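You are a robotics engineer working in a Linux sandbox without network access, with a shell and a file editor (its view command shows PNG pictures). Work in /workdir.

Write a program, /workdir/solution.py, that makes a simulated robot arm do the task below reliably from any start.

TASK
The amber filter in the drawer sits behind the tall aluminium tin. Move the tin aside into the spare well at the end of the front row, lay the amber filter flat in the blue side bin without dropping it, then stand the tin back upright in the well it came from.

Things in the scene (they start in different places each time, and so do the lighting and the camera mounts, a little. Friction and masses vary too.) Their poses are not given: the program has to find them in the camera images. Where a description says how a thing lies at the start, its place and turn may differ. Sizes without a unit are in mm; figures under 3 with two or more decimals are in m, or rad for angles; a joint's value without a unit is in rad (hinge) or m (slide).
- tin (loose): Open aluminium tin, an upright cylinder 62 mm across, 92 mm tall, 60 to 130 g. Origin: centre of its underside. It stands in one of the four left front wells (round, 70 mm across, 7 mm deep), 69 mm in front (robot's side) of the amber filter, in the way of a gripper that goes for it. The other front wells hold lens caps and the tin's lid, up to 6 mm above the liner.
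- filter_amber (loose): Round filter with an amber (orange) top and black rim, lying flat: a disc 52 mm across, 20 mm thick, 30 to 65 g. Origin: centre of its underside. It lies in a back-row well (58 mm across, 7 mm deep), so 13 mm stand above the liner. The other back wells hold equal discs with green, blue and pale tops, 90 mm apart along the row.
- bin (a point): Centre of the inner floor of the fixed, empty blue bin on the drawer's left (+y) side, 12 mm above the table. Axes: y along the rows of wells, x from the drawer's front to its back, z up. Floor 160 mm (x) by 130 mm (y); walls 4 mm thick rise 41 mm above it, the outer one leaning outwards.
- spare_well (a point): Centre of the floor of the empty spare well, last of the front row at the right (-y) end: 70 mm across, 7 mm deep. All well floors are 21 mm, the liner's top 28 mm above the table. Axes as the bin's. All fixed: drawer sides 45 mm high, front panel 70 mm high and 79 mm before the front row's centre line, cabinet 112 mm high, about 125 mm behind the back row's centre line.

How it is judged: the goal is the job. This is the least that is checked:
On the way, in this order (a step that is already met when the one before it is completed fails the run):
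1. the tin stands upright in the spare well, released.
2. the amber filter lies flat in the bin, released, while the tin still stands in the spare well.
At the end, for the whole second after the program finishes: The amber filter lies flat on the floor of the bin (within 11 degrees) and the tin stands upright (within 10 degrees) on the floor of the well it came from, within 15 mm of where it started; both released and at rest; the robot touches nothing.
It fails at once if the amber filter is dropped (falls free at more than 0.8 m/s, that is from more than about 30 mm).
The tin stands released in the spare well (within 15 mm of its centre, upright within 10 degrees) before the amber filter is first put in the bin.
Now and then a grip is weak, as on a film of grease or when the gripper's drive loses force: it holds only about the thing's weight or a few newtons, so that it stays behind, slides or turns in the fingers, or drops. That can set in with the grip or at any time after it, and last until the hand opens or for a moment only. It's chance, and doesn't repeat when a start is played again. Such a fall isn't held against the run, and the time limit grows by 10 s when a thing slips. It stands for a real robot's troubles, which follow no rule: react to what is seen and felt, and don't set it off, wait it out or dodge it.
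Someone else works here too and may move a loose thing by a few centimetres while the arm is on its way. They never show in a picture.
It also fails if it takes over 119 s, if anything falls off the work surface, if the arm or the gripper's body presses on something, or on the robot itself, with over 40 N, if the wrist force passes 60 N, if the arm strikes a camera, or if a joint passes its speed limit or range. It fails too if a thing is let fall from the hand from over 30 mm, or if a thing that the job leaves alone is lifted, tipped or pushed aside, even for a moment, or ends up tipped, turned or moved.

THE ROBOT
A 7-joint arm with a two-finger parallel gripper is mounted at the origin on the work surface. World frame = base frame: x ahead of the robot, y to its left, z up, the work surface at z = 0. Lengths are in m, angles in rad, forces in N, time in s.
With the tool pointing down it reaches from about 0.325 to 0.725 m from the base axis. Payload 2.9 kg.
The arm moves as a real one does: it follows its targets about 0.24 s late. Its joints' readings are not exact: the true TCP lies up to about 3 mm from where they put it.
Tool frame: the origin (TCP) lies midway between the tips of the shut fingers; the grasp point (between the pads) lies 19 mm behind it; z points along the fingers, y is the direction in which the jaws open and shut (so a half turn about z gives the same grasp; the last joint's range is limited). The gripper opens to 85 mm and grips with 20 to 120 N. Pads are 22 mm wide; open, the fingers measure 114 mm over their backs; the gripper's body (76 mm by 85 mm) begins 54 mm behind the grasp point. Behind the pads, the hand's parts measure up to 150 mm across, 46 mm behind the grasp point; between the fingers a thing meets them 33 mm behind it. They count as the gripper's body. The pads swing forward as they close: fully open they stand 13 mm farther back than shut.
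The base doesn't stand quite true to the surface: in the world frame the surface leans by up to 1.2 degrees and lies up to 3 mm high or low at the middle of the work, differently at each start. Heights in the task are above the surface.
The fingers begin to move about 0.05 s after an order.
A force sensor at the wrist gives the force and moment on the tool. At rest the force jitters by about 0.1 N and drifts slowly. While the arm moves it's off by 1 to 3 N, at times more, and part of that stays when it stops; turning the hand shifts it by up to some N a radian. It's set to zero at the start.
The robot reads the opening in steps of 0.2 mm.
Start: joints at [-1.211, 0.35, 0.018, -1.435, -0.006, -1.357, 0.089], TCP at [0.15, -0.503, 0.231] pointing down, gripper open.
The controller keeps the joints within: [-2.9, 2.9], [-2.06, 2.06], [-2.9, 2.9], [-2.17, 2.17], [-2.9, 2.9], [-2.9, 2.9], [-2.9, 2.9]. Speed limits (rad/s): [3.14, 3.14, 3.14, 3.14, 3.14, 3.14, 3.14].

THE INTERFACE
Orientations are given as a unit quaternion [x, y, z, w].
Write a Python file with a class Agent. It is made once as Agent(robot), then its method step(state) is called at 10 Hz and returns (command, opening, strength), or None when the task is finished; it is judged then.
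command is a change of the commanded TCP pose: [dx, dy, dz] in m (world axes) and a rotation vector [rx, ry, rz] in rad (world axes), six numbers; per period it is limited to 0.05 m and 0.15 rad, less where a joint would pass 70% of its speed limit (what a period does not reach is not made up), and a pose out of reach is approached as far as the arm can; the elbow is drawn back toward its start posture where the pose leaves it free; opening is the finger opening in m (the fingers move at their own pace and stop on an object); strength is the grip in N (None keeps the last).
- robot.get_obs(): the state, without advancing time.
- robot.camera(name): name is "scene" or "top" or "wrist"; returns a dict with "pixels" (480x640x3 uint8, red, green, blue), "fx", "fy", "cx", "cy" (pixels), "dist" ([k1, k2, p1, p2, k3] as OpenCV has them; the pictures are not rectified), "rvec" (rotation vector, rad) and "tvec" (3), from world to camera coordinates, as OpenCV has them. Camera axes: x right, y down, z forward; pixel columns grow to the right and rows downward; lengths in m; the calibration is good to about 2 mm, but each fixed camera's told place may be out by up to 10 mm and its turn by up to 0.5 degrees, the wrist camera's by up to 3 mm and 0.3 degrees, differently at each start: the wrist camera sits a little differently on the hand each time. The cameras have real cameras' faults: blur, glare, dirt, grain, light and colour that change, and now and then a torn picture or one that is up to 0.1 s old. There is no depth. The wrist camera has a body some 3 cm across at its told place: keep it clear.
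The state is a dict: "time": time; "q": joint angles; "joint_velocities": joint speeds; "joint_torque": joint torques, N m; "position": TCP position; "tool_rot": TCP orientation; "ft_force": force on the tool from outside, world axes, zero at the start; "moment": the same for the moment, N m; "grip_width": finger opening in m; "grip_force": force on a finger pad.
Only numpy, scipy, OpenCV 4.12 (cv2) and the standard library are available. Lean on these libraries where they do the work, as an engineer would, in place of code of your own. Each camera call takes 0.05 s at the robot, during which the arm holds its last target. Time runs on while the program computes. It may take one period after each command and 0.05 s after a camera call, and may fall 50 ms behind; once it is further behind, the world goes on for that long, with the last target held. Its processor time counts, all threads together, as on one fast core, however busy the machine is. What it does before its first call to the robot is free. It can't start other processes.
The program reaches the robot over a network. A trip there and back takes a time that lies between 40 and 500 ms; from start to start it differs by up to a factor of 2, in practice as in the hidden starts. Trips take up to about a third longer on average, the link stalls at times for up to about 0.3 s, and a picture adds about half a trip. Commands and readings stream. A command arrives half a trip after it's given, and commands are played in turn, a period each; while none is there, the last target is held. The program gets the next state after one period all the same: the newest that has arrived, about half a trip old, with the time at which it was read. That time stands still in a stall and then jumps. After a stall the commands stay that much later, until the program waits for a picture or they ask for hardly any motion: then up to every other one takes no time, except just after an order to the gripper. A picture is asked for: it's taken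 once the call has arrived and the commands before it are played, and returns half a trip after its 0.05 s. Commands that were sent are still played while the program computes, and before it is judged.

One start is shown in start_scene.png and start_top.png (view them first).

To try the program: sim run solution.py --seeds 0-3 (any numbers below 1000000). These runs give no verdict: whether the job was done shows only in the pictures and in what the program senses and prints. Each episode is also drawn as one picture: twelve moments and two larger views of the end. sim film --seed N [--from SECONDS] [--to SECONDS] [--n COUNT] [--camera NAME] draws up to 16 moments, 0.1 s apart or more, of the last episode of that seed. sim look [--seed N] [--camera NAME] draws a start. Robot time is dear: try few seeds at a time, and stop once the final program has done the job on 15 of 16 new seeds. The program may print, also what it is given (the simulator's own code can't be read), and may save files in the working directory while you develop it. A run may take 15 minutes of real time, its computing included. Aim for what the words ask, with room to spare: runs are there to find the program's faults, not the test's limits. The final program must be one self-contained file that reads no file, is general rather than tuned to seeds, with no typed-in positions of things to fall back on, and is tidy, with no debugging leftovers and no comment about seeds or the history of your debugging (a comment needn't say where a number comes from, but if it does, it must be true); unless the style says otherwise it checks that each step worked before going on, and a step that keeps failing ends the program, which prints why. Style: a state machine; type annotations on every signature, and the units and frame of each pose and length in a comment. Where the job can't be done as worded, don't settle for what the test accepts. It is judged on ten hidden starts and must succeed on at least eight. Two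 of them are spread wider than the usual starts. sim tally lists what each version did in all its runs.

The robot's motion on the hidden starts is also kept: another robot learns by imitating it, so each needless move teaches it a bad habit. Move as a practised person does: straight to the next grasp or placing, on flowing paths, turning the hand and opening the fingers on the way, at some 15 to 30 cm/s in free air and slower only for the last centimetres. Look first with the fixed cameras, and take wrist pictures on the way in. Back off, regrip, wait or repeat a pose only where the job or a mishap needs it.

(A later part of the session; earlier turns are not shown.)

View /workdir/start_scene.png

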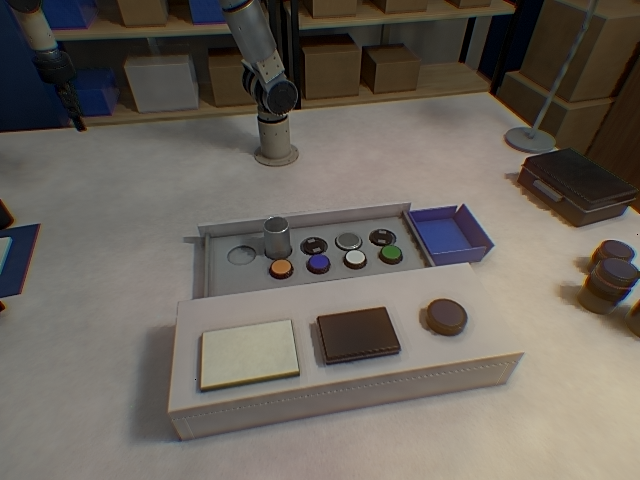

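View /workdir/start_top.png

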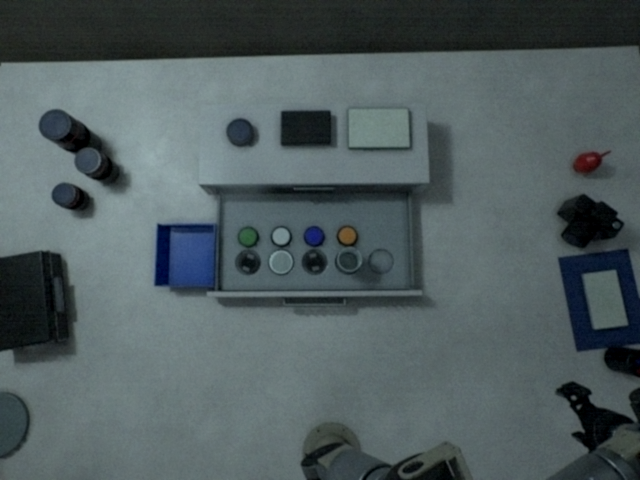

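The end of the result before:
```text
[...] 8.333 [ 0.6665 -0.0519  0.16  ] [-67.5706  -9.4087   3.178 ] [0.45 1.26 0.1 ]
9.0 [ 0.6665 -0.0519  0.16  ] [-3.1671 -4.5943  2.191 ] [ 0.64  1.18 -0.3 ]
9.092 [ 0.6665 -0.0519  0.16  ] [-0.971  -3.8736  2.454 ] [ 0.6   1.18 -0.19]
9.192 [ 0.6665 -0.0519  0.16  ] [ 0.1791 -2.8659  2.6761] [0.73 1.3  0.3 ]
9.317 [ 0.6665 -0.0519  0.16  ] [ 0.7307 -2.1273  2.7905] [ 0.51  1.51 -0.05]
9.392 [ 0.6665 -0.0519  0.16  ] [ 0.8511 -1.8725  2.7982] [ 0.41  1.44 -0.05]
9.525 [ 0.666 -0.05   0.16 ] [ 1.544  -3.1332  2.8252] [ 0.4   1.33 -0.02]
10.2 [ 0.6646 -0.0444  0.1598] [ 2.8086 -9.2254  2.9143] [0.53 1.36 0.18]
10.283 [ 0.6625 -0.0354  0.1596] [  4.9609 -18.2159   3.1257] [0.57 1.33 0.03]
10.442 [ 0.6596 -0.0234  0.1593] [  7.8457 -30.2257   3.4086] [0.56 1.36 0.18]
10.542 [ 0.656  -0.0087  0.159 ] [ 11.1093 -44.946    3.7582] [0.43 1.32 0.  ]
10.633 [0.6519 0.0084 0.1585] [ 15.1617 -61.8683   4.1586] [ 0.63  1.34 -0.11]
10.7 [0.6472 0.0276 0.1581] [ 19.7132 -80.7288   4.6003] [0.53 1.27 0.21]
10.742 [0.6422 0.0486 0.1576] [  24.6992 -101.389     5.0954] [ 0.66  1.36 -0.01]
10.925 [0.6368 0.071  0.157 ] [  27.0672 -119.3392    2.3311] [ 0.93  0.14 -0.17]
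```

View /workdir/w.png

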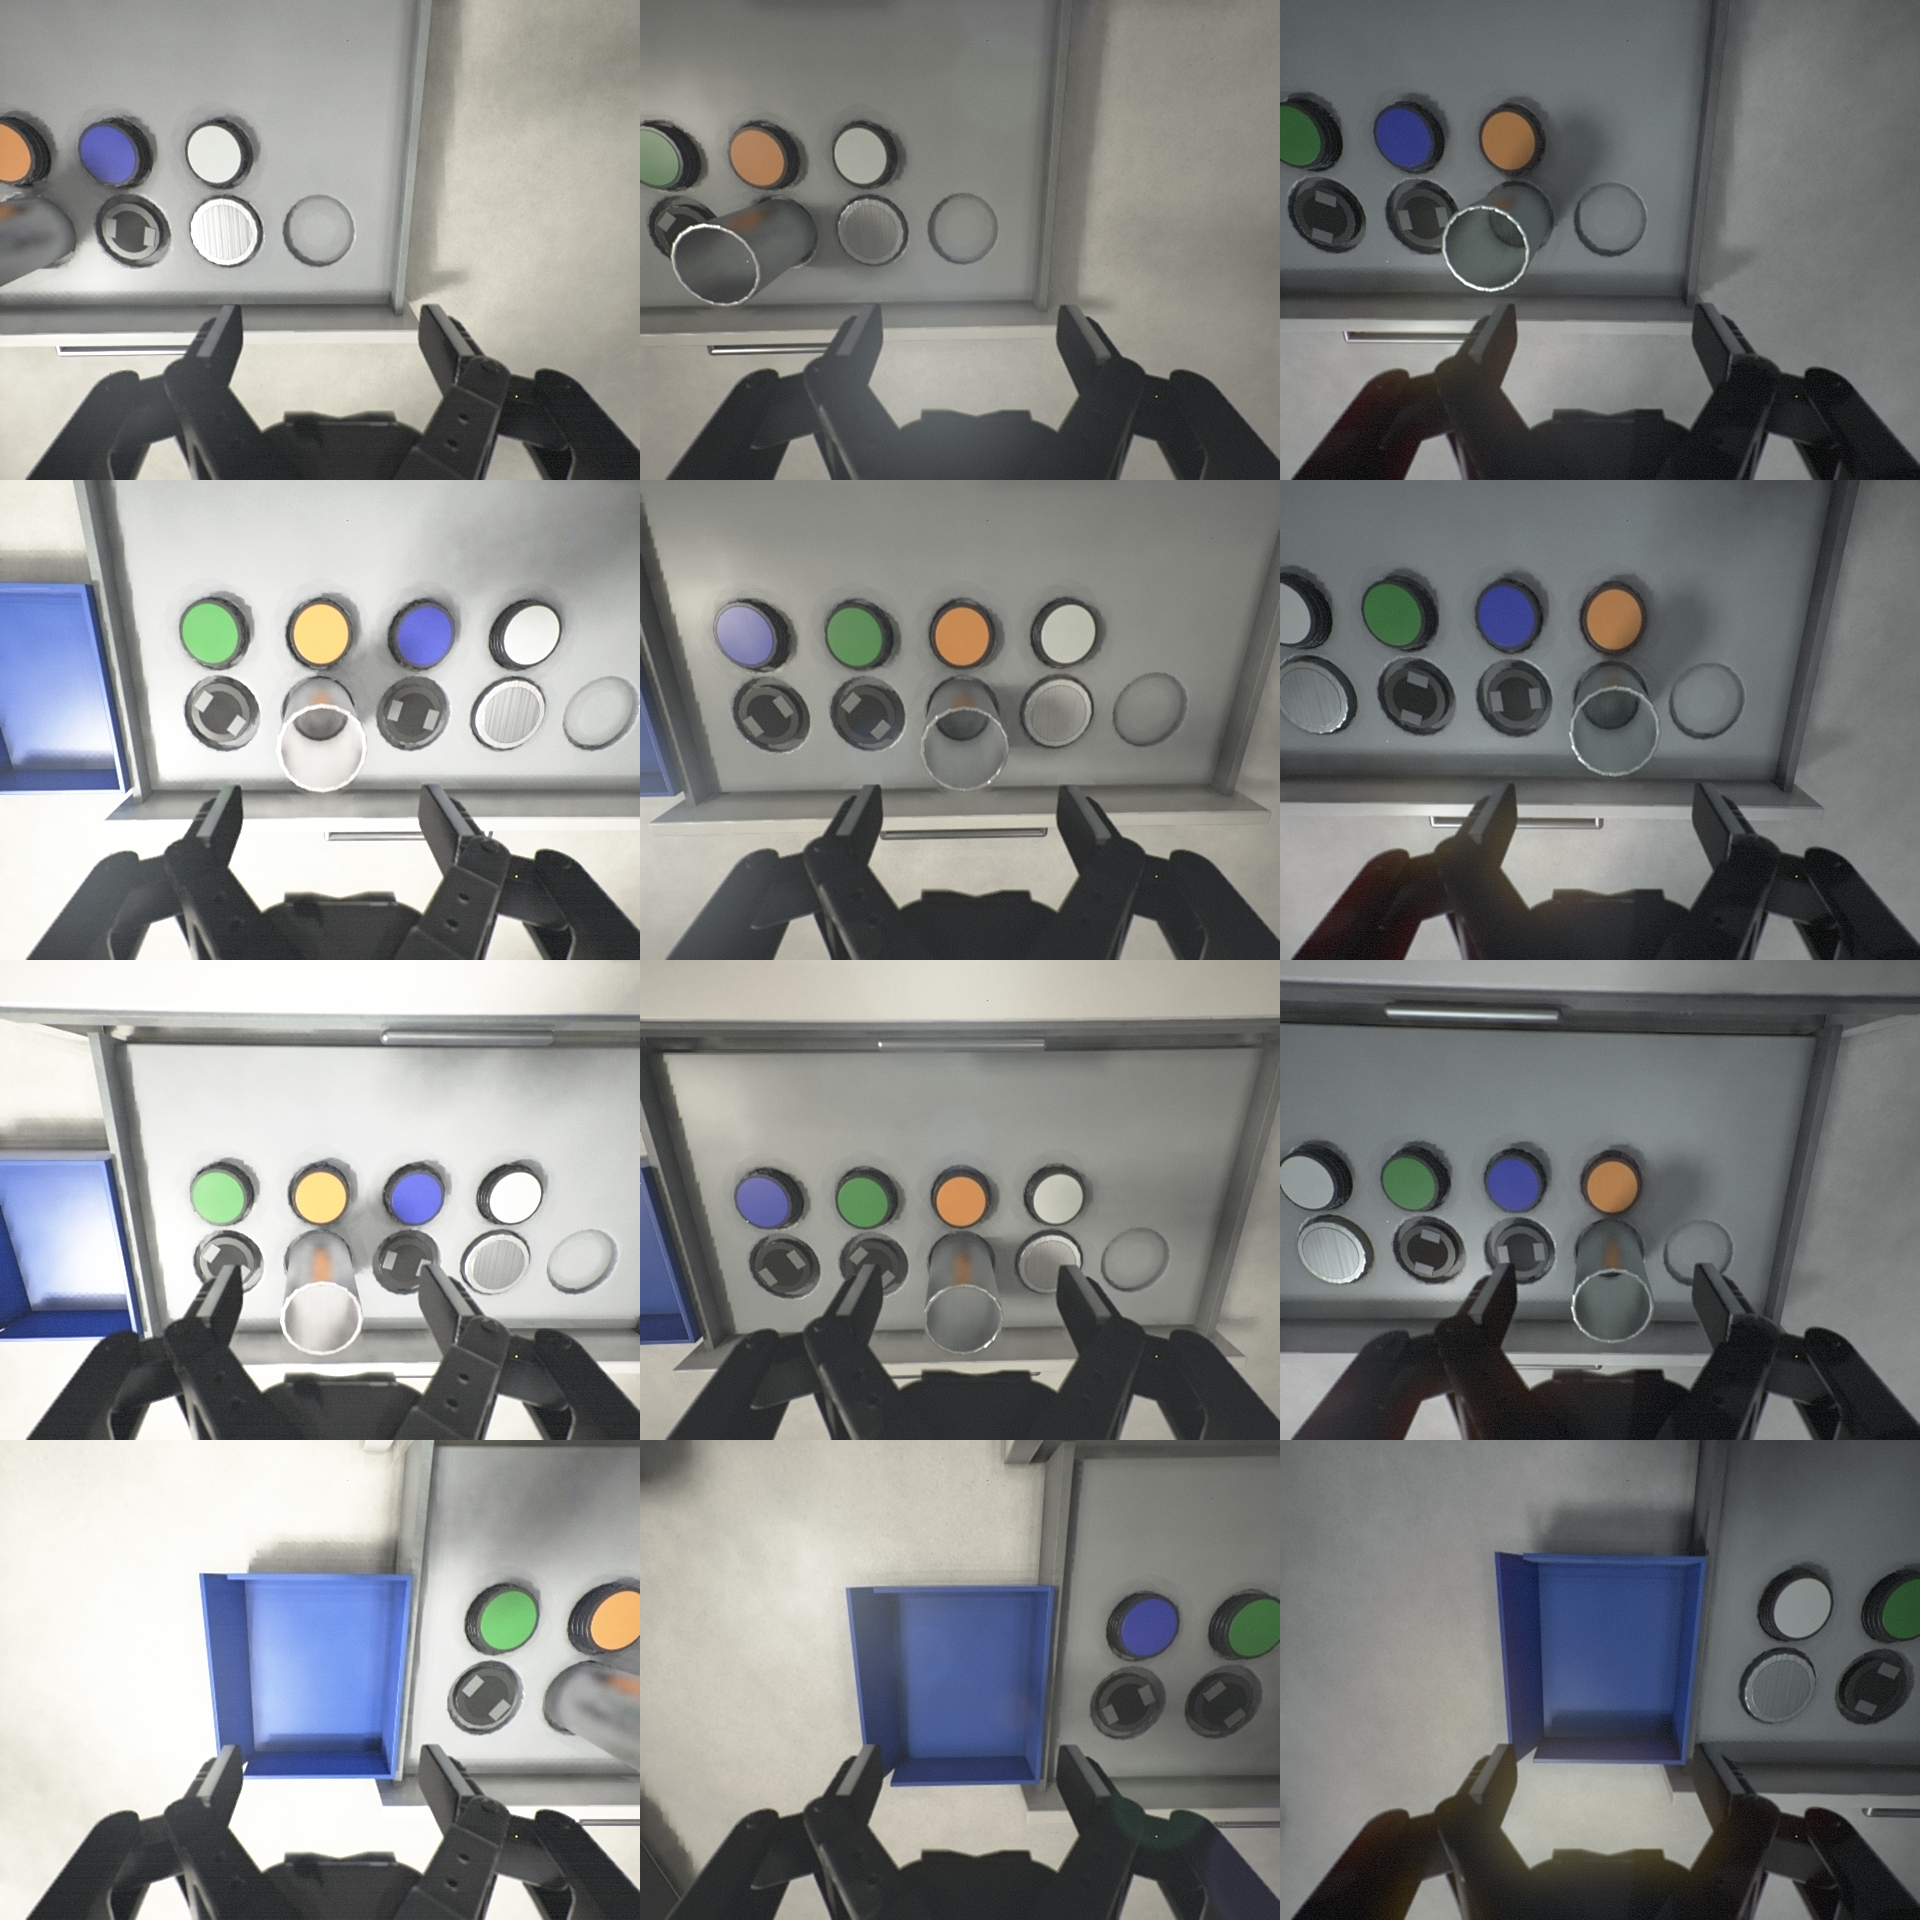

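```bash
cd /workdir; cat > v4.py <<'E'
import pickle,cv2,numpy as np,glob
from scipy.optimize import least_squares
from scipy.spatial.transform import Rotation as R
np.set_printoptions(precision=4,suppress=True,linewidth=150)
rows=[];Q=[];P=[]
for f in sorted(glob.glob('data/e*.pkl')):
    log,pics,b=pickle.load(open(f,'rb'))
    rows.append(cv2.resize(pics[4][1]['pixels'][100:320,160:640],None,fx=3,fy=3,interpolation=cv2.INTER_CUBIC))
    Q+=[s['q'] for s,_ in log];P+=[s['position'] for s,_ in log]
cv2.imwrite('w.png',np.vstack(rows)[...,::-1])
Q=np.array(Q);P=np.array(P)
A=np.c_[np.sin(Q[:,1]),np.sin(Q[:,1]-Q[:,3]),np.sin(Q[:,1]-Q[:,3]-Q[:,5])]
print(np.linalg.lstsq(A,np.hypot(P[:,0],P[:,1]))[:2])
A=np.c_[np.cos(Q[:,1]),np.cos(Q[:,1]-Q[:,3]),Q[:,0]*0+1]
print(np.linalg.lstsq(A,P[:,2])[:2]); print(Q[-1],P[-1])
ims=[pickle.load(open(f'data/p{i}.pkl','rb'))['wrist']['pixels'][280:440,170:490] for i in range(12)]
cv2.imwrite('t.png',cv2.resize(np.vstack([np.hstack(ims[r*3:r*3+3]) for r in range(4)]),None,fx=2,fy=2,interpolation=cv2.INTER_CUBIC)[...,::-1])
E
python3 v4.py
```

View /workdir/w.png

View /workdir/t.png

```text
(array([0.4342, 0.3969, 0.192 ]), array([0.0106]))
(array([ 0.4349,  0.3883, -0.0952]), array([0.0001]))
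[ 0.5366  0.7244  0.1953 -1.047  -0.1358 -1.3773  0.5857] [0.5671 0.3622 0.1528]
```

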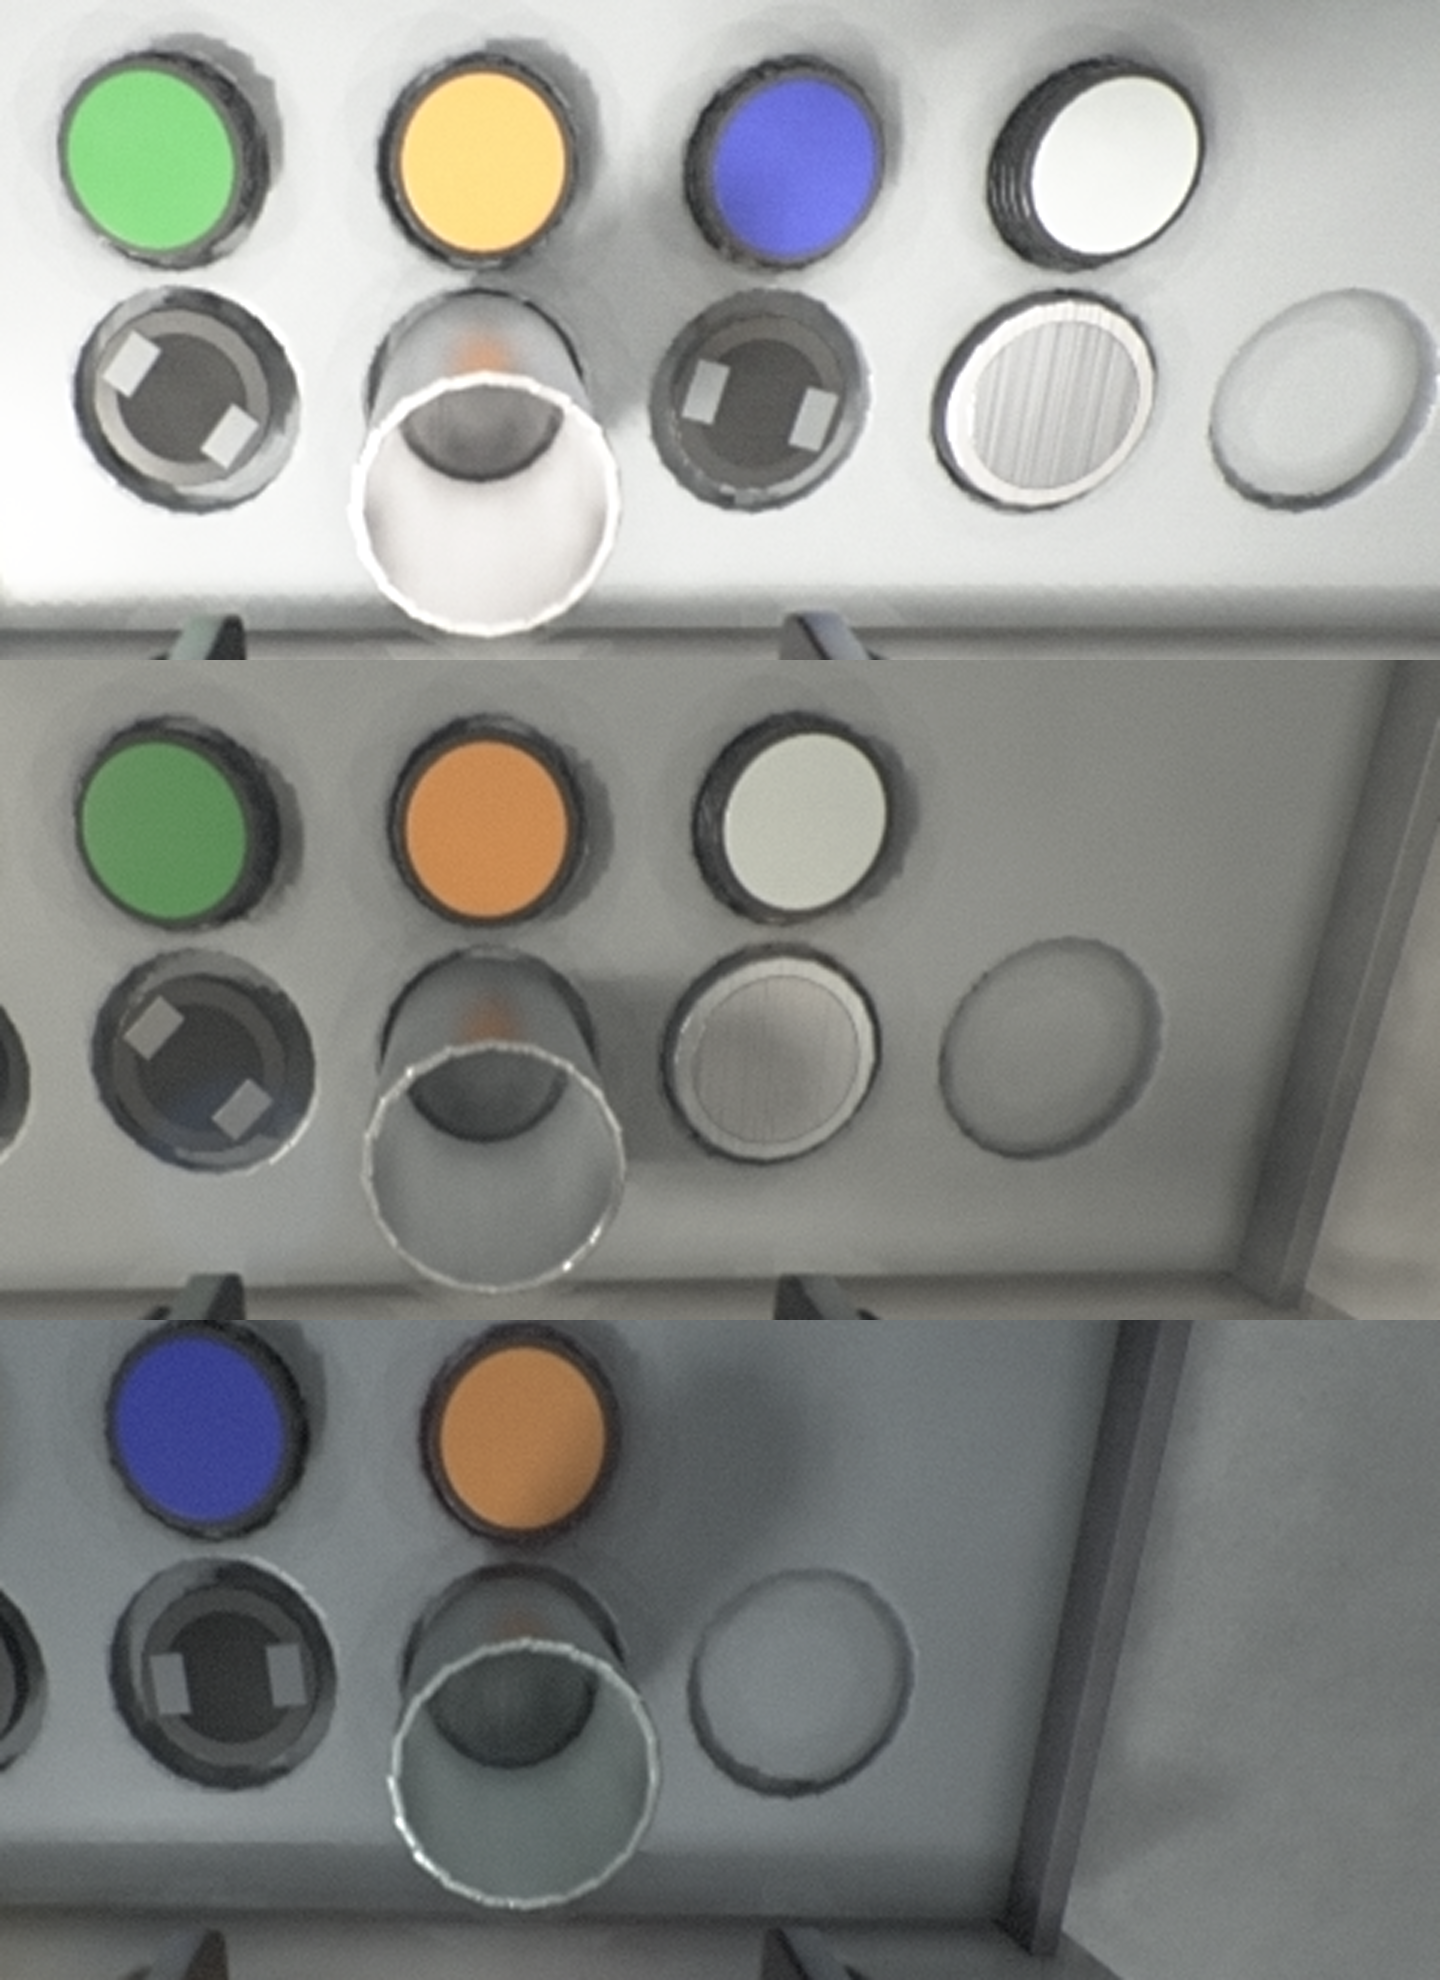

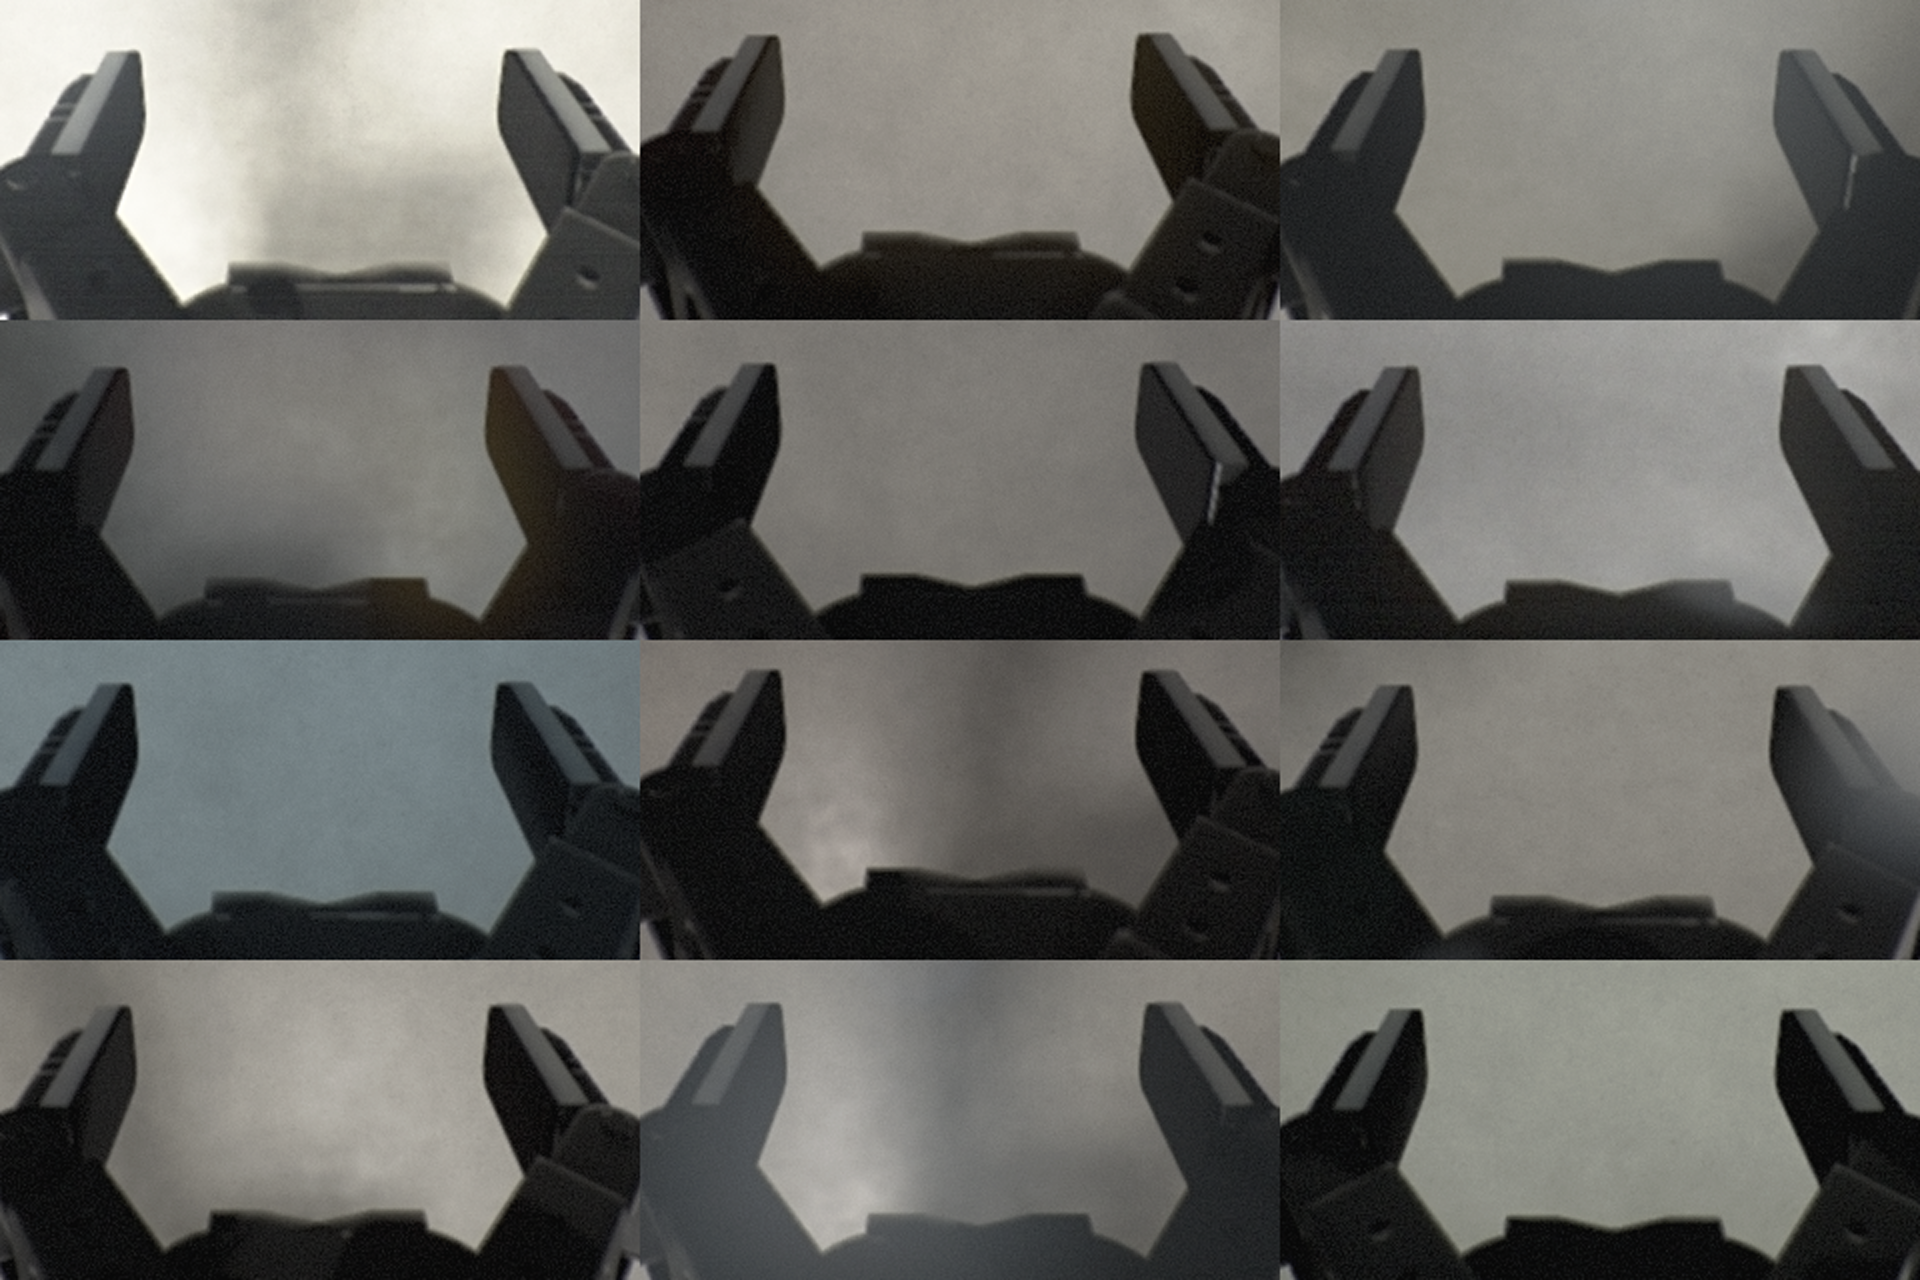

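```bash
cd /workdir; cat > part1.py <<'E'
"""Park the tin in the spare well, lay the amber filter in the bin, put the tin back.

Units: m, rad, N and s throughout, unless a comment says otherwise.
Frames:
  world   the robot's base frame.
  drawer  origin on the table under the middle front well; x towards the cabinet,
          y along the rows towards the bin, z up from the table.
  tool    origin at the TCP, z along the fingers, y along the jaws' travel.
  camera  OpenCV's: x right, y down, z forward.
  thing   origin at the centre of a thing's underside, z along its axis.
"""
from __future__ import annotations

from collections.abc import Callable, Generator, Sequence
from dataclasses import dataclass
from enum import Enum, auto
from typing import Any

import cv2
import numpy as np
from scipy.ndimage import gaussian_filter1d
from scipy.optimize import least_squares
from scipy.spatial.transform import Rotation

Array = np.ndarray
Command = tuple[Array, float, float]  # pose change (m, rad; world), opening (m), grip (N)

# The drawer's fixed layout (m, drawer frame).
PITCH = 0.090
ROW_GAP = 0.069
WELL_RADIUS = 0.035
WELL_FLOOR = 0.021
LINER_TOP = 0.028
CAP_TOP = 0.034
FRONT_WELLS = np.array([[0.0, PITCH * (2 - i), WELL_FLOOR] for i in range(5)])
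BACK_WELLS = FRONT_WELLS[:4] + [ROW_GAP, 0.0, 0.0]
SPARE_WELL = FRONT_WELLS[4]
BIN_FLOOR = np.array([0.024, 0.335, 0.012])
BIN_HALF = np.array([0.080, 0.065])
BIN_TOP = 0.053
UP = np.array([0.0, 0.0, 1.0])


@dataclass(frozen=True)
class Thing:
    """A loose cylinder and how it is handled (lengths in m)."""

    name: str
    radius: float
    height: float
    mark_radius: float  # of the circle that shows on its top: bright rim or coloured face
    grip_depth: float  # of the fingertips below its top
    opening: float  # of the fingers before the grasp
    strength: float  # N
    look_gap: float  # of the TCP above its top for the picture before the grasp


TIN = Thing("tin", 0.031, 0.092, 0.0303, 0.025, 0.085, 25.0, 0.022)
FILTER = Thing("amber filter", 0.026, 0.020, 0.0230, 0.010, 0.072, 30.0, 0.035)


@dataclass(frozen=True)
class Pose:
    """A frame within a parent frame: its turn and its origin (m)."""

    turn: Rotation
    origin: Array

    def apply(self, points: Array | Sequence[float]) -> Array:
        """Points (m) of this frame, in the parent frame."""
        return self.turn.apply(points) + self.origin

    def inverse(self) -> Pose:
        back = self.turn.inv()
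        return Pose(back, -back.apply(self.origin))

    def __mul__(self, child: Pose) -> Pose:
        return Pose(self.turn * child.turn, self.apply(child.origin))

    @property
    def axis(self) -> Array:
        """This frame's z axis, in the parent frame."""
        return self.turn.apply(UP)

    @property
    def tilt(self) -> float:
        """Angle (rad) between this frame's z axis and the parent's."""
        return float(np.arccos(np.clip(self.axis[2], -1.0, 1.0)))


def yawed(yaw: float, origin: Array | Sequence[float]) -> Pose:
    """A level frame at origin (m), turned by yaw (rad) about the parent's z."""
    return Pose(Rotation.from_rotvec(yaw * UP), np.array(origin, float))


# ---------------------------------------------------------------- pictures


@dataclass(frozen=True)
class View:
    """An undistorted picture, with the pose of its camera in some working frame."""

    pixels: Array  # float32 red, green, blue
    matrix: Array  # intrinsics, px
    camera: Pose

    @staticmethod
    def from_shot(shot: dict[str, Any]) -> View:
        """The robot's picture, in the world frame."""
        matrix = np.array([[shot["fx"], 0, shot["cx"]], [0, shot["fy"], shot["cy"]], [0, 0, 1.0]])
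        pixels = cv2.undistort(shot["pixels"], matrix, np.asarray(shot["dist"], float))
        world = Pose(Rotation.from_rotvec(shot["rvec"]), np.asarray(shot["tvec"], float))
        return View(pixels.astype(np.float32), matrix, world.inverse())

    def within(self, frame: Pose) -> View:
        """The same picture with frame, given in the present working frame, as the new one."""
        return View(self.pixels, self.matrix, frame.inverse() * self.camera)

    def shifted(self, shift: Array) -> View:
        """The same picture with the camera moved by shift (m, camera frame)."""
        return View(self.pixels, self.matrix, self.camera * yawed(0.0, shift))

    def sample(self, points: Array) -> Array:
        """Colours at an n x m grid of points (m, working frame); NaN outside the picture."""
        rays = (points - self.camera.origin) @ (self.camera.turn.as_matrix() @ self.matrix.T)
        place = (rays[..., :2] / rays[..., 2:]).astype(np.float32)
        return cv2.remap(self.pixels, place, None, cv2.INTER_LINEAR,
                         borderMode=cv2.BORDER_CONSTANT, borderValue=(np.nan,) * 3)

    def plan(self, centre: Array, half: Sequence[float], cell: float) -> tuple[Array, Array]:
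        """A level patch (m, working frame) as if seen from above: its points and log colours."""
        axes = [np.arange(-round(h / cell), round(h / cell) + 1) * cell for h in half]
        x, y = np.meshgrid(*axes, indexing="ij")
        points = centre + np.dstack([x, y, np.zeros_like(x)])
        colours = np.log(self.sample(points) + 8.0)
        colours -= np.nanmedian(colours[::4, ::4], axis=(0, 1))
        return points, np.nan_to_num(colours)


def ring_kernel(inner: float, outer: float, cell: float) -> Array:
    """A kernel that averages between two radii (m) on a grid of that cell size (m)."""
    axis = np.arange(-np.ceil(outer / cell), np.ceil(outer / cell) + 1) * cell
    radius = np.hypot(*np.meshgrid(axis, axis))
    ring = ((radius >= inner) & (radius <= outer)).astype(np.float32)
    return ring / ring.sum()


def ring_mean(image: Array, inner: float, outer: float, cell: float) -> Array:
    return cv2.filter2D(image, -1, ring_kernel(inner, outer, cell))


def amberness(colours: Array) -> Array:
    """How orange log colours are: about 0 for grey, 0.4 to 1 for the amber filter."""
    return colours[..., 0] - 0.3 * colours[..., 1] - 0.7 * colours[..., 2]


class Edge(Enum):
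    """What the brightness does across an outline, going outwards."""

    RISE = auto()
    FALL = auto()
    RIDGE = auto()


def trace(view: View, points: Array, outward: Array, reach: float, edge: Edge) -> tuple[Array, Array]:
    """Seek an outline within reach (m) of points (m, working frame), along unit vectors.

    Returns a point on the sight line of each find, and which finds are distinct.
    """
    step = 0.00025
    margin = 10
    count = round(reach / step) + margin
    offsets = np.arange(-count, count + 1) * step
    colours = view.sample(points[:, None] + offsets[:, None] * outward[:, None])
    profile = colours.max(axis=2) if edge is Edge.FALL else colours.mean(axis=2)
    profile = profile / (profile.mean(axis=1, keepdims=True) + 8.0)
    if edge is Edge.RIDGE:
        response = -8.0 * gaussian_filter1d(profile, 2.5, axis=1, order=2)
    else:
        response = (3.0 if edge is Edge.RISE else -3.0) * gaussian_filter1d(profile, 2.0, axis=1, order=1)
    response = np.nan_to_num(response)
    peak = margin + response[:, margin:-margin].argmax(axis=1)
    before, top, after = (response[np.arange(len(peak)), peak + k] for k in (-1, 0, 1))
    distinct = (top > 0.02) & (top >= before) & (top >= after)
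    nudge = np.clip(0.5 * (before - after) / np.minimum(before - 2 * top + after, -1e-9), -1, 1)
    return points + (offsets[peak] + nudge * step)[:, None] * outward, distinct


ANGLES = np.linspace(0.0, 2 * np.pi, 60, endpoint=False)
SPOKES = np.column_stack([np.cos(ANGLES), np.sin(ANGLES), np.zeros_like(ANGLES)])
EDGE_NOISE = 0.0005  # m


def trace_circle(view: View, circle: Pose, radius: float, reach: float, edge: Edge) -> Array:
    """Sight lines (working frame) to the outline found near a circle in a frame's xy plane."""
    found, distinct = trace(view, circle.apply(radius * SPOKES), circle.turn.apply(SPOKES), reach, edge)
    return found[distinct] - view.camera.origin


def circle_misses(eye: Array, rays: Array, centre: Array, axis: Array, radius: float | Array) -> Array:
    """How far outside a circle sight lines from eye cross its plane (m, all in one frame)."""
    hits = eye + rays * (((centre - eye) @ axis) / (rays @ axis))[:, None]
    return np.linalg.norm(hits - centre, axis=1) - radius


def robust_fit(misses: Callable[[Array], Array], start: Array, spread: Array) -> Array:
    """Parameters, expected within spread of zero, that minimise misses (m) despite outliers."""

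    def residuals(scaled: Array) -> Array:
        miss = misses(scaled * spread) / EDGE_NOISE
        # Neighbouring edge points share their errors, so each counts for half.
        return np.concatenate([0.5 * np.sign(miss) * np.sqrt(np.log1p(miss**2)), scaled])

    return spread * least_squares(residuals, start / spread, method="lm", xtol=1e-3, ftol=1e-3).x


# Corners of the fully open pads' outline as the wrist camera sees it (m, tool frame, +y pad).
PAD_OUTLINE = np.array([[0.0110, 0.0490, -0.0130], [0.0110, 0.0427, -0.0130],
                        [-0.0110, 0.0427, -0.0130], [-0.0110, 0.0427, -0.0380]])


def calibrate_wrist(view: View) -> Array | None:
    """The wrist camera's true place less its told one (m, camera frame), from the open pads.

    view is in the tool frame.
    """
    share = np.linspace(0.25, 0.75, 8)[:, None]
    points, outward = [], []
    for side in (1, -1):
        corners = PAD_OUTLINE * [1, side, 1]
        for a, b in zip(corners, corners[1:]):
            normal = side * np.cross(a - view.camera.origin, b - a)
            points.append(a + share * (b - a))
            outward.append(np.tile(normal / np.linalg.norm(normal), (len(share), 1)))
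    points, outward = np.vstack(points), np.vstack(outward)
    slopes = view.camera.turn.inv().apply(outward)
    shift = np.zeros(3)
    for reach in (0.005, 0.003, 0.0015):
        found, distinct = trace(view.shifted(shift), points, outward, reach, Edge.RISE)
        gaps = (slopes @ shift - np.sum((found - points) * outward, axis=1))[distinct]
        shift = robust_fit(lambda s: slopes[distinct] @ s - gaps, shift, np.full(3, 0.003))
    agreeing = np.sum(np.abs(slopes[distinct] @ shift - gaps) < EDGE_NOISE)
    return shift if agreeing > 0.6 * len(points) else None


def match_drawer(view: View, half: Sequence[float], yaws: Array, cell: float,
                 with_bin: bool) -> tuple[Pose, float]:
    """The drawer's rough pose within half (m) of the working frame's origin, and its score.

    It slides the pattern of the four dark-rimmed filters, and the blue bin, over the picture.
    """
    border = np.array([0.20, 0.38] if with_bin else [0.11, 0.22])
    points, colours = view.plan((WELL_FLOOR + FILTER.height) * UP, half + border, cell)
    bright = colours.max(axis=2)
    discs = np.clip(ring_mean(bright, 0.0, 0.019, cell) - ring_mean(bright, 0.0235, 0.028, cell), 0, 0.6)
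    parts = [(discs, well) for well in BACK_WELLS]
    if with_bin:
        blue = np.clip(colours[..., 2] - colours[..., 0], 0, 0.5)
        parts.append((ring_mean(blue, 0.0, 0.075, cell), BIN_FLOOR))
    first = np.round(border / cell).astype(int)
    rows, columns = np.array(bright.shape) - 2 * first
    best = (yawed(0.0, np.zeros(3)), -1.0)
    for yaw in yaws:
        total = np.zeros((rows, columns), np.float32)
        for image, place in parts:
            i, j = first + np.round(yawed(yaw, np.zeros(3)).apply(place)[:2] / cell).astype(int)
            total += image[i:i + rows, j:j + columns]
        _, score, _, (j, i) = cv2.minMaxLoc(total)
        if score > best[1]:
            best = (yawed(yaw, points[first[0] + i, first[1] + j] * [1, 1, 0]), score)
    return best


def amber_column(view: View) -> int | None:
    """Index of the back well with the amber filter, from a view in the drawer frame."""
    points, colours = view.plan(BACK_WELLS.mean(axis=0) + FILTER.height * UP, (0.06, 0.20), 0.003)
    amber = ring_mean(amberness(colours), 0.0, 0.018, 0.003)
    _, score, _, (j, i) = cv2.minMaxLoc(amber)
    return int(np.abs(BACK_WELLS[:, 1] - points[i, j, 1]).argmin()) if score > 0.2 else None


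def fit_drawer(view: View, column: int, spread: Array) -> Pose | None:
    """The drawer's exact pose in the working frame, which is its expected one.

    It fits the front wells' rims and the tops of the filters other than the one in that column.
    spread: how far off the expected pose may be near the camera (3 x m, 3 x rad).
    """
    faces = np.delete(BACK_WELLS, column, axis=0) + FILTER.height * UP
    centres = np.vstack([faces, FRONT_WELLS + (LINER_TOP - WELL_FLOOR) * UP])
    radii = np.array([FILTER.mark_radius] * 3 + [WELL_RADIUS] * 5)
    edges = [Edge.FALL] * 3 + [Edge.RISE] * 5
    pivot = np.array([ROW_GAP / 2, view.camera.origin[1], LINER_TOP])
    spread = np.concatenate([spread, np.full(6, 0.001)])  # each filter has play in its well

    def unpack(params: Array) -> tuple[Pose, Array]:
        turn = Rotation.from_rotvec(params[3:6])
        placed = centres.copy()
        placed[:3, :2] += params[6:].reshape(3, 2)
        return Pose(turn, pivot + params[:3] - turn.apply(pivot)), placed

    def misses(params: Array) -> Array:
        drawer, placed = unpack(params)
        return circle_misses(view.camera.origin, rays, drawer.apply(placed)[owner], drawer.axis, radii[owner])

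    params = np.zeros(12)
    for reach in (0.005, 0.003, 0.0015):
        drawer, placed = unpack(params)
        found = [trace_circle(view, drawer * yawed(0.0, centre), radius, reach, edge)
                 for centre, radius, edge in zip(placed, radii, edges)]
        rays = np.vstack(found)
        owner = np.repeat(np.arange(len(found)), [len(f) for f in found])
        params = robust_fit(misses, params, spread)
    agreeing = np.bincount(owner[np.abs(misses(params)) < 1.5 * EDGE_NOISE], minlength=len(centres))
    DBG['drawer'] = (agreeing, params) #DBG
    return unpack(params)[0] if np.sum(agreeing > 0.5 * len(SPOKES)) >= 2 else None


def spot_top(view: View, thing: Thing, near: Array, span: float, rises: Array) -> tuple[Array, float]:
    """The likeliest centre of a thing's top (m, working frame) and its score.

    It looks within span (m) of near, at each of the rises (m) above it.
    """
    cell = 0.001
    border = round((thing.radius + 0.004) / cell)
    best = (near, -1.0)
    for rise in rises:
        points, colours = view.plan(near + rise * UP, (span + border * cell,) * 2, cell)
        if thing is TIN:
            grey = colours.mean(axis=2)
            ridges = np.clip(cv2.GaussianBlur(grey, (0, 0), 0.7) - cv2.GaussianBlur(grey, (0, 0), 2.0), -0.05, 0.05)
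            score = ring_mean(ridges, thing.mark_radius - cell, thing.mark_radius + cell, cell) / 0.05
        else:
            amber = np.clip(amberness(colours), 0.0, 0.4) / 0.4
            score = (ring_mean(amber, 0.0, thing.mark_radius, cell)
                     - ring_mean(amber, thing.mark_radius, thing.radius + 0.003, cell))
        _, value, _, (j, i) = cv2.minMaxLoc(score[border:-border, border:-border])
        if value > best[1]:
            best = (points[border + i, border + j], value)
    return best


def find_thing(view: View, thing: Thing, near: Array, span: float, rises: Array) -> Pose | None:
    """A roughly upright thing's pose in the working frame, whose z is up.

    Its underside is sought within span (m) of near (m), at each of the rises (m) above it.
    """
    top, score = spot_top(view, thing, near + thing.height * UP, span, rises)
    DBG['spot'] = score #DBG
    if score < 0.2:
        return None
    edge = Edge.RIDGE if thing is TIN else Edge.FALL

    def circle(params: Array) -> Pose:
        return Pose(Rotation.from_rotvec([params[3], params[4], 0.0]), top + params[:3])

    def misses(params: Array) -> Array:
        pose = circle(params)
        return circle_misses(view.camera.origin, rays, pose.origin, pose.axis, thing.mark_radius)

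    params = np.zeros(5)
    for reach in (0.004, 0.0025, 0.0015):
        rays = trace_circle(view, circle(params), thing.mark_radius, reach, edge)
        params = robust_fit(misses, params, np.array([0.01, 0.01, 0.01, 0.2, 0.2]))
    DBG['thing'] = (int(np.sum(np.abs(misses(params)) < 1.5 * EDGE_NOISE)), np.degrees(params[3:]).round(1)) #DBG
    if np.sum(np.abs(misses(params)) < 1.5 * EDGE_NOISE) < 0.5 * len(SPOKES):
        return None
    if circle(params).tilt < LEVEL:  # too little to tell from level, so fit it as level
        params = robust_fit(misses, params * [1, 1, 1, 0, 0], np.array([0.01, 0.01, 0.01, 1e-4, 1e-4]))
    return circle(params) * yawed(0.0, -thing.height * UP)

LEVEL = np.radians(4.0)
DBG = {} #DBG
E
cat > t1.py <<'E'
import pickle,glob,time
import part1
from part1 import *
np.set_printoptions(precision=2,suppress=True,linewidth=170)
def tool(st): return Pose(Rotation.from_quat(st['tool_rot']),st['position'])
S=[]
for i in range(12):
    d=pickle.load(open(f'data/p{i}.pkl','rb'));t=time.time()
    v=View.from_shot(d['top']);v0=v.within(yawed(0,[.55,0,0]))
    p,s=match_drawer(v0,(.2,.3),np.radians(np.arange(-25,25.1,1)),.003,True);p=yawed(0,[.55,0,0])*p
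    c=amber_column(v.within(p));t=time.time()-t
    sh=calibrate_wrist(View.from_shot(d['wrist']).within(tool(d['st2'])))
    print(p.origin*1000,round(s,2),c,round(t,3),None if sh is None else sh*1000)
    if sh is not None:S.append(sh)
print(np.mean(S,0)*1000,np.std(S,0)*1000)
for f in sorted(glob.glob('data/e*.pkl')):
    log,pics,b=pickle.load(open(f,'rb'));D=yawed(b[3],[b[1],b[2],0]);col=amber_column(View.from_shot(pics[0][1]).within(D))
    for n,k,st,p in pics[2::2]:
        v=View.from_shot(k);t=time.time()
        m,s=match_drawer(v.within(D),(.03,.03),np.radians(np.arange(-2,2.1,.5)),.0015,False)
        D1=D*m;r=fit_drawer(v.within(D1),col,np.array([.01,.01,.01,.012,.012,.02]));t=time.time()-t
        if r is None: print('none');continue
        D1=D1*r;print(round(s,2),D1.origin*1000,np.degrees(D1.turn.as_rotvec()),DBG['drawer'][0],DBG['drawer'][1][6:]*1000,round(t,3))
        for th,w in((TIN,FRONT_WELLS[col]),(FILTER,BACK_WELLS[col])):
            t=time.time();q=find_thing(v.within(D1),th,w,.05,np.arange(-.004,.016,.004))
            print('      ',th.name,None if q is None else (q.origin-w)*1000,round(DBG['spot'],2),DBG['thing'],round(time.time()-t,3))
E
OMP_NUM_THREADS=1 python3 t1.py
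```

```text
[475. -54.   0.] 2.22 1 0.421 [-1.59 -3.48  1.46]
[ 598. -120.    0.] 2.51 2 0.406 [-0.76 -0.3  -0.8 ]
[514.   6.   0.] 2.79 2 0.215 [-1.1  -3.6   0.11]
[586.  33.   0.] 2.56 3 0.287 [ 1.26 -2.81  1.07]
[505. -48.   0.] 2.67 1 0.518 [-0.69 -1.81  2.2 ]
[ 598. -180.    0.] 2.58 2 0.149 [-1.61 -2.31  2.71]
[544.  51.   0.] 2.61 3 0.129 [ 0.1  -1.85  1.76]
[595. -78.   0.] 2.42 0 0.125 [-1.45  0.7   0.54]
[547. 111.   0.] 2.83 1 0.12 [ 0.24 -2.49  1.48]
[ 604. -123.    0.] 2.51 1 0.119 [ 1.13 -2.77 -0.47]
[580. -12.   0.] 2.56 0 0.119 [-1.92 -1.86  1.51]
[553.  -3.   0.] 2.07 1 0.121 [-1.6  -3.59  0.01]
[-0.67 -2.18  0.97] [1.06 1.25 1.04]
1.77 [469.1  -53.26   3.2 ] [ 0.81  0.41 -6.5 ] [ 0 28 60  0 22 56 38 60] [ 0.    0.   -0.59 -0.4   0.67  1.3 ] 0.132
       tin None 0.22 (5, array([ 2.3, -4.4])) 0.084
       amber filter [ 1.06  4.44 -4.18] 0.58 (31, array([-0.4, -0.2])) 0.115
2.33 [467.57 -52.73   0.92] [ 1.13  0.63 -6.67] [60 48 60 60 30 57 36 57] [ 0.8   0.58 -0.45  0.71  0.66 -0.21] 0.087
       tin [-2.96 -1.72 -7.66] 0.84 (54, array([3.2, 1.2])) 0.083
       amber filter [ 0.91 -1.65 -0.84] 0.87 (60, array([ 1.3, -0.6])) 0.116
2.29 [467.8  -52.43   0.82] [ 1.02  0.2  -6.62] [57 56 60 49 27 46 33 58] [ 0.73  0.49 -0.05  0.58  0.52  0.02] 0.091
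       tin [-2.9  -1.01 -5.74] 0.9 (50, array([0.6, 1.1])) 0.078
       amber filter [ 0.6  -1.82 -0.36] 0.73 (60, array([ 0.3, -0.6])) 0.114
1.15 [465.42 -54.27  -0.71] [ 0.4   0.69 -6.7 ] [60  0  0 54 34  2  0  0] [ 1.17 -1.14  0.    0.    0.    0.  ] 0.091
       tin None 0.37 (8, array([-7.1, -6.1])) 0.079
       amber filter [ 1.26 -4.68 -1.66] 0.84 (45, array([ 0.4, -0.9])) 0.114
1.76 [506.01   5.56  -1.66] [ 0.9   0.58 -5.83] [ 0 23 60  0 29 30 40 59] [ 0.    0.    0.81 -0.49 -0.06  1.12] 0.092
       tin [-3.98  8.29 -8.75] 0.78 (60, array([-0.2, -0.8])) 0.079
       amber filter [-1.41  5.1  -5.83] 0.89 (60, array([-0.6, -0.3])) 0.113
2.32 [504.3    5.75  -2.16] [ 0.98  0.76 -5.85] [29 58 60 56 60 32 37 58] [ 1.75  0.41 -0.55  0.96 -0.07 -0.14] 0.092
       tin [-4.72  0.76 -9.07] 0.63 (53, array([-0.4, -2.7])) 0.083
       amber filter [-1.27  0.31 -2.82] 0.9 (60, array([ 1.8, -1.4])) 0.114
2.34 [504.62   6.43  -2.53] [ 0.82  0.09 -5.75] [32 59 60 56 48 28 34 56] [ 0.55  0.98 -0.55  0.57 -0.27 -0.22] 0.089
       tin [-5.91  0.35 -7.89] 0.69 (57, array([-0.1, -0.5])) 0.089
       amber filter [-2.25 -0.02 -3.15] 0.89 (60, array([-0.1, -0.3])) 0.116
1.15 [501.46   5.8   -2.49] [ 0.75  0.31 -5.93] [56 46  0 57 55  0  0  0] [ 0.82  0.01 -0.2  -0.83  0.    0.  ] 0.092
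       tin None 0.0 (60, array([-0.1, -0.3])) 0.072
       amber filter None 0.02 (60, array([-0.1, -0.3])) 0.103
1.65 [595.29  21.86  -0.38] [0.25 0.63 6.25] [ 0 39 56  0 60 49 36 59] [ 0.    0.   -0.13  1.71 -0.02 -1.09] 0.106
       tin [-3.57  4.18 -8.5 ] 0.82 (60, array([0. , 0.6])) 0.078
       amber filter [-0.58  1.18 -4.73] 0.85 (60, array([-0.8,  0.5])) 0.121
2.22 [594.75  22.01  -1.17] [0.25 0.82 6.22] [31 58 60 35 56 59 36 56] [-0.73  0.77 -0.3   1.14 -0.01 -1.3 ] 0.089
       tin [-2.84  0.34 -6.58] 0.82 (60, array([2.4, 0.5])) 0.08
       amber filter [-0.57 -0.74 -4.21] 0.78 (60, array([2.2, 0.4])) 0.122
2.36 [594.62  22.2   -1.24] [0.22 0.94 6.28] [52 44 47 42 47 49 29 43] [-1.01  0.76 -0.51  1.11 -0.27 -1.13] 0.107
       tin [-5.57  0.39 -7.02] 0.84 (59, array([ 0.4, -0.3])) 0.08
       amber filter [-1.96 -0.86 -4.07] 0.76 (60, array([ 0.6, -1. ])) 0.115
0.93 [591.57  20.33  -6.87] [0.55 0.03 5.7 ] [60 36  0 35 24  0  0  0] [-0.67 -0.01  0.71 -0.22  0.    0.  ] 0.109
       tin None 0.0 (60, array([ 0.6, -1. ])) 0.07
       amber filter None 0.0 (60, array([ 0.6, -1. ])) 0.105
numpy/lib/_nanfunctions_impl.py:1216: RuntimeWarning: All-NaN slice encountered
  return fnb._ureduce(a, func=_nanmedian, keepdims=keepdims,
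```

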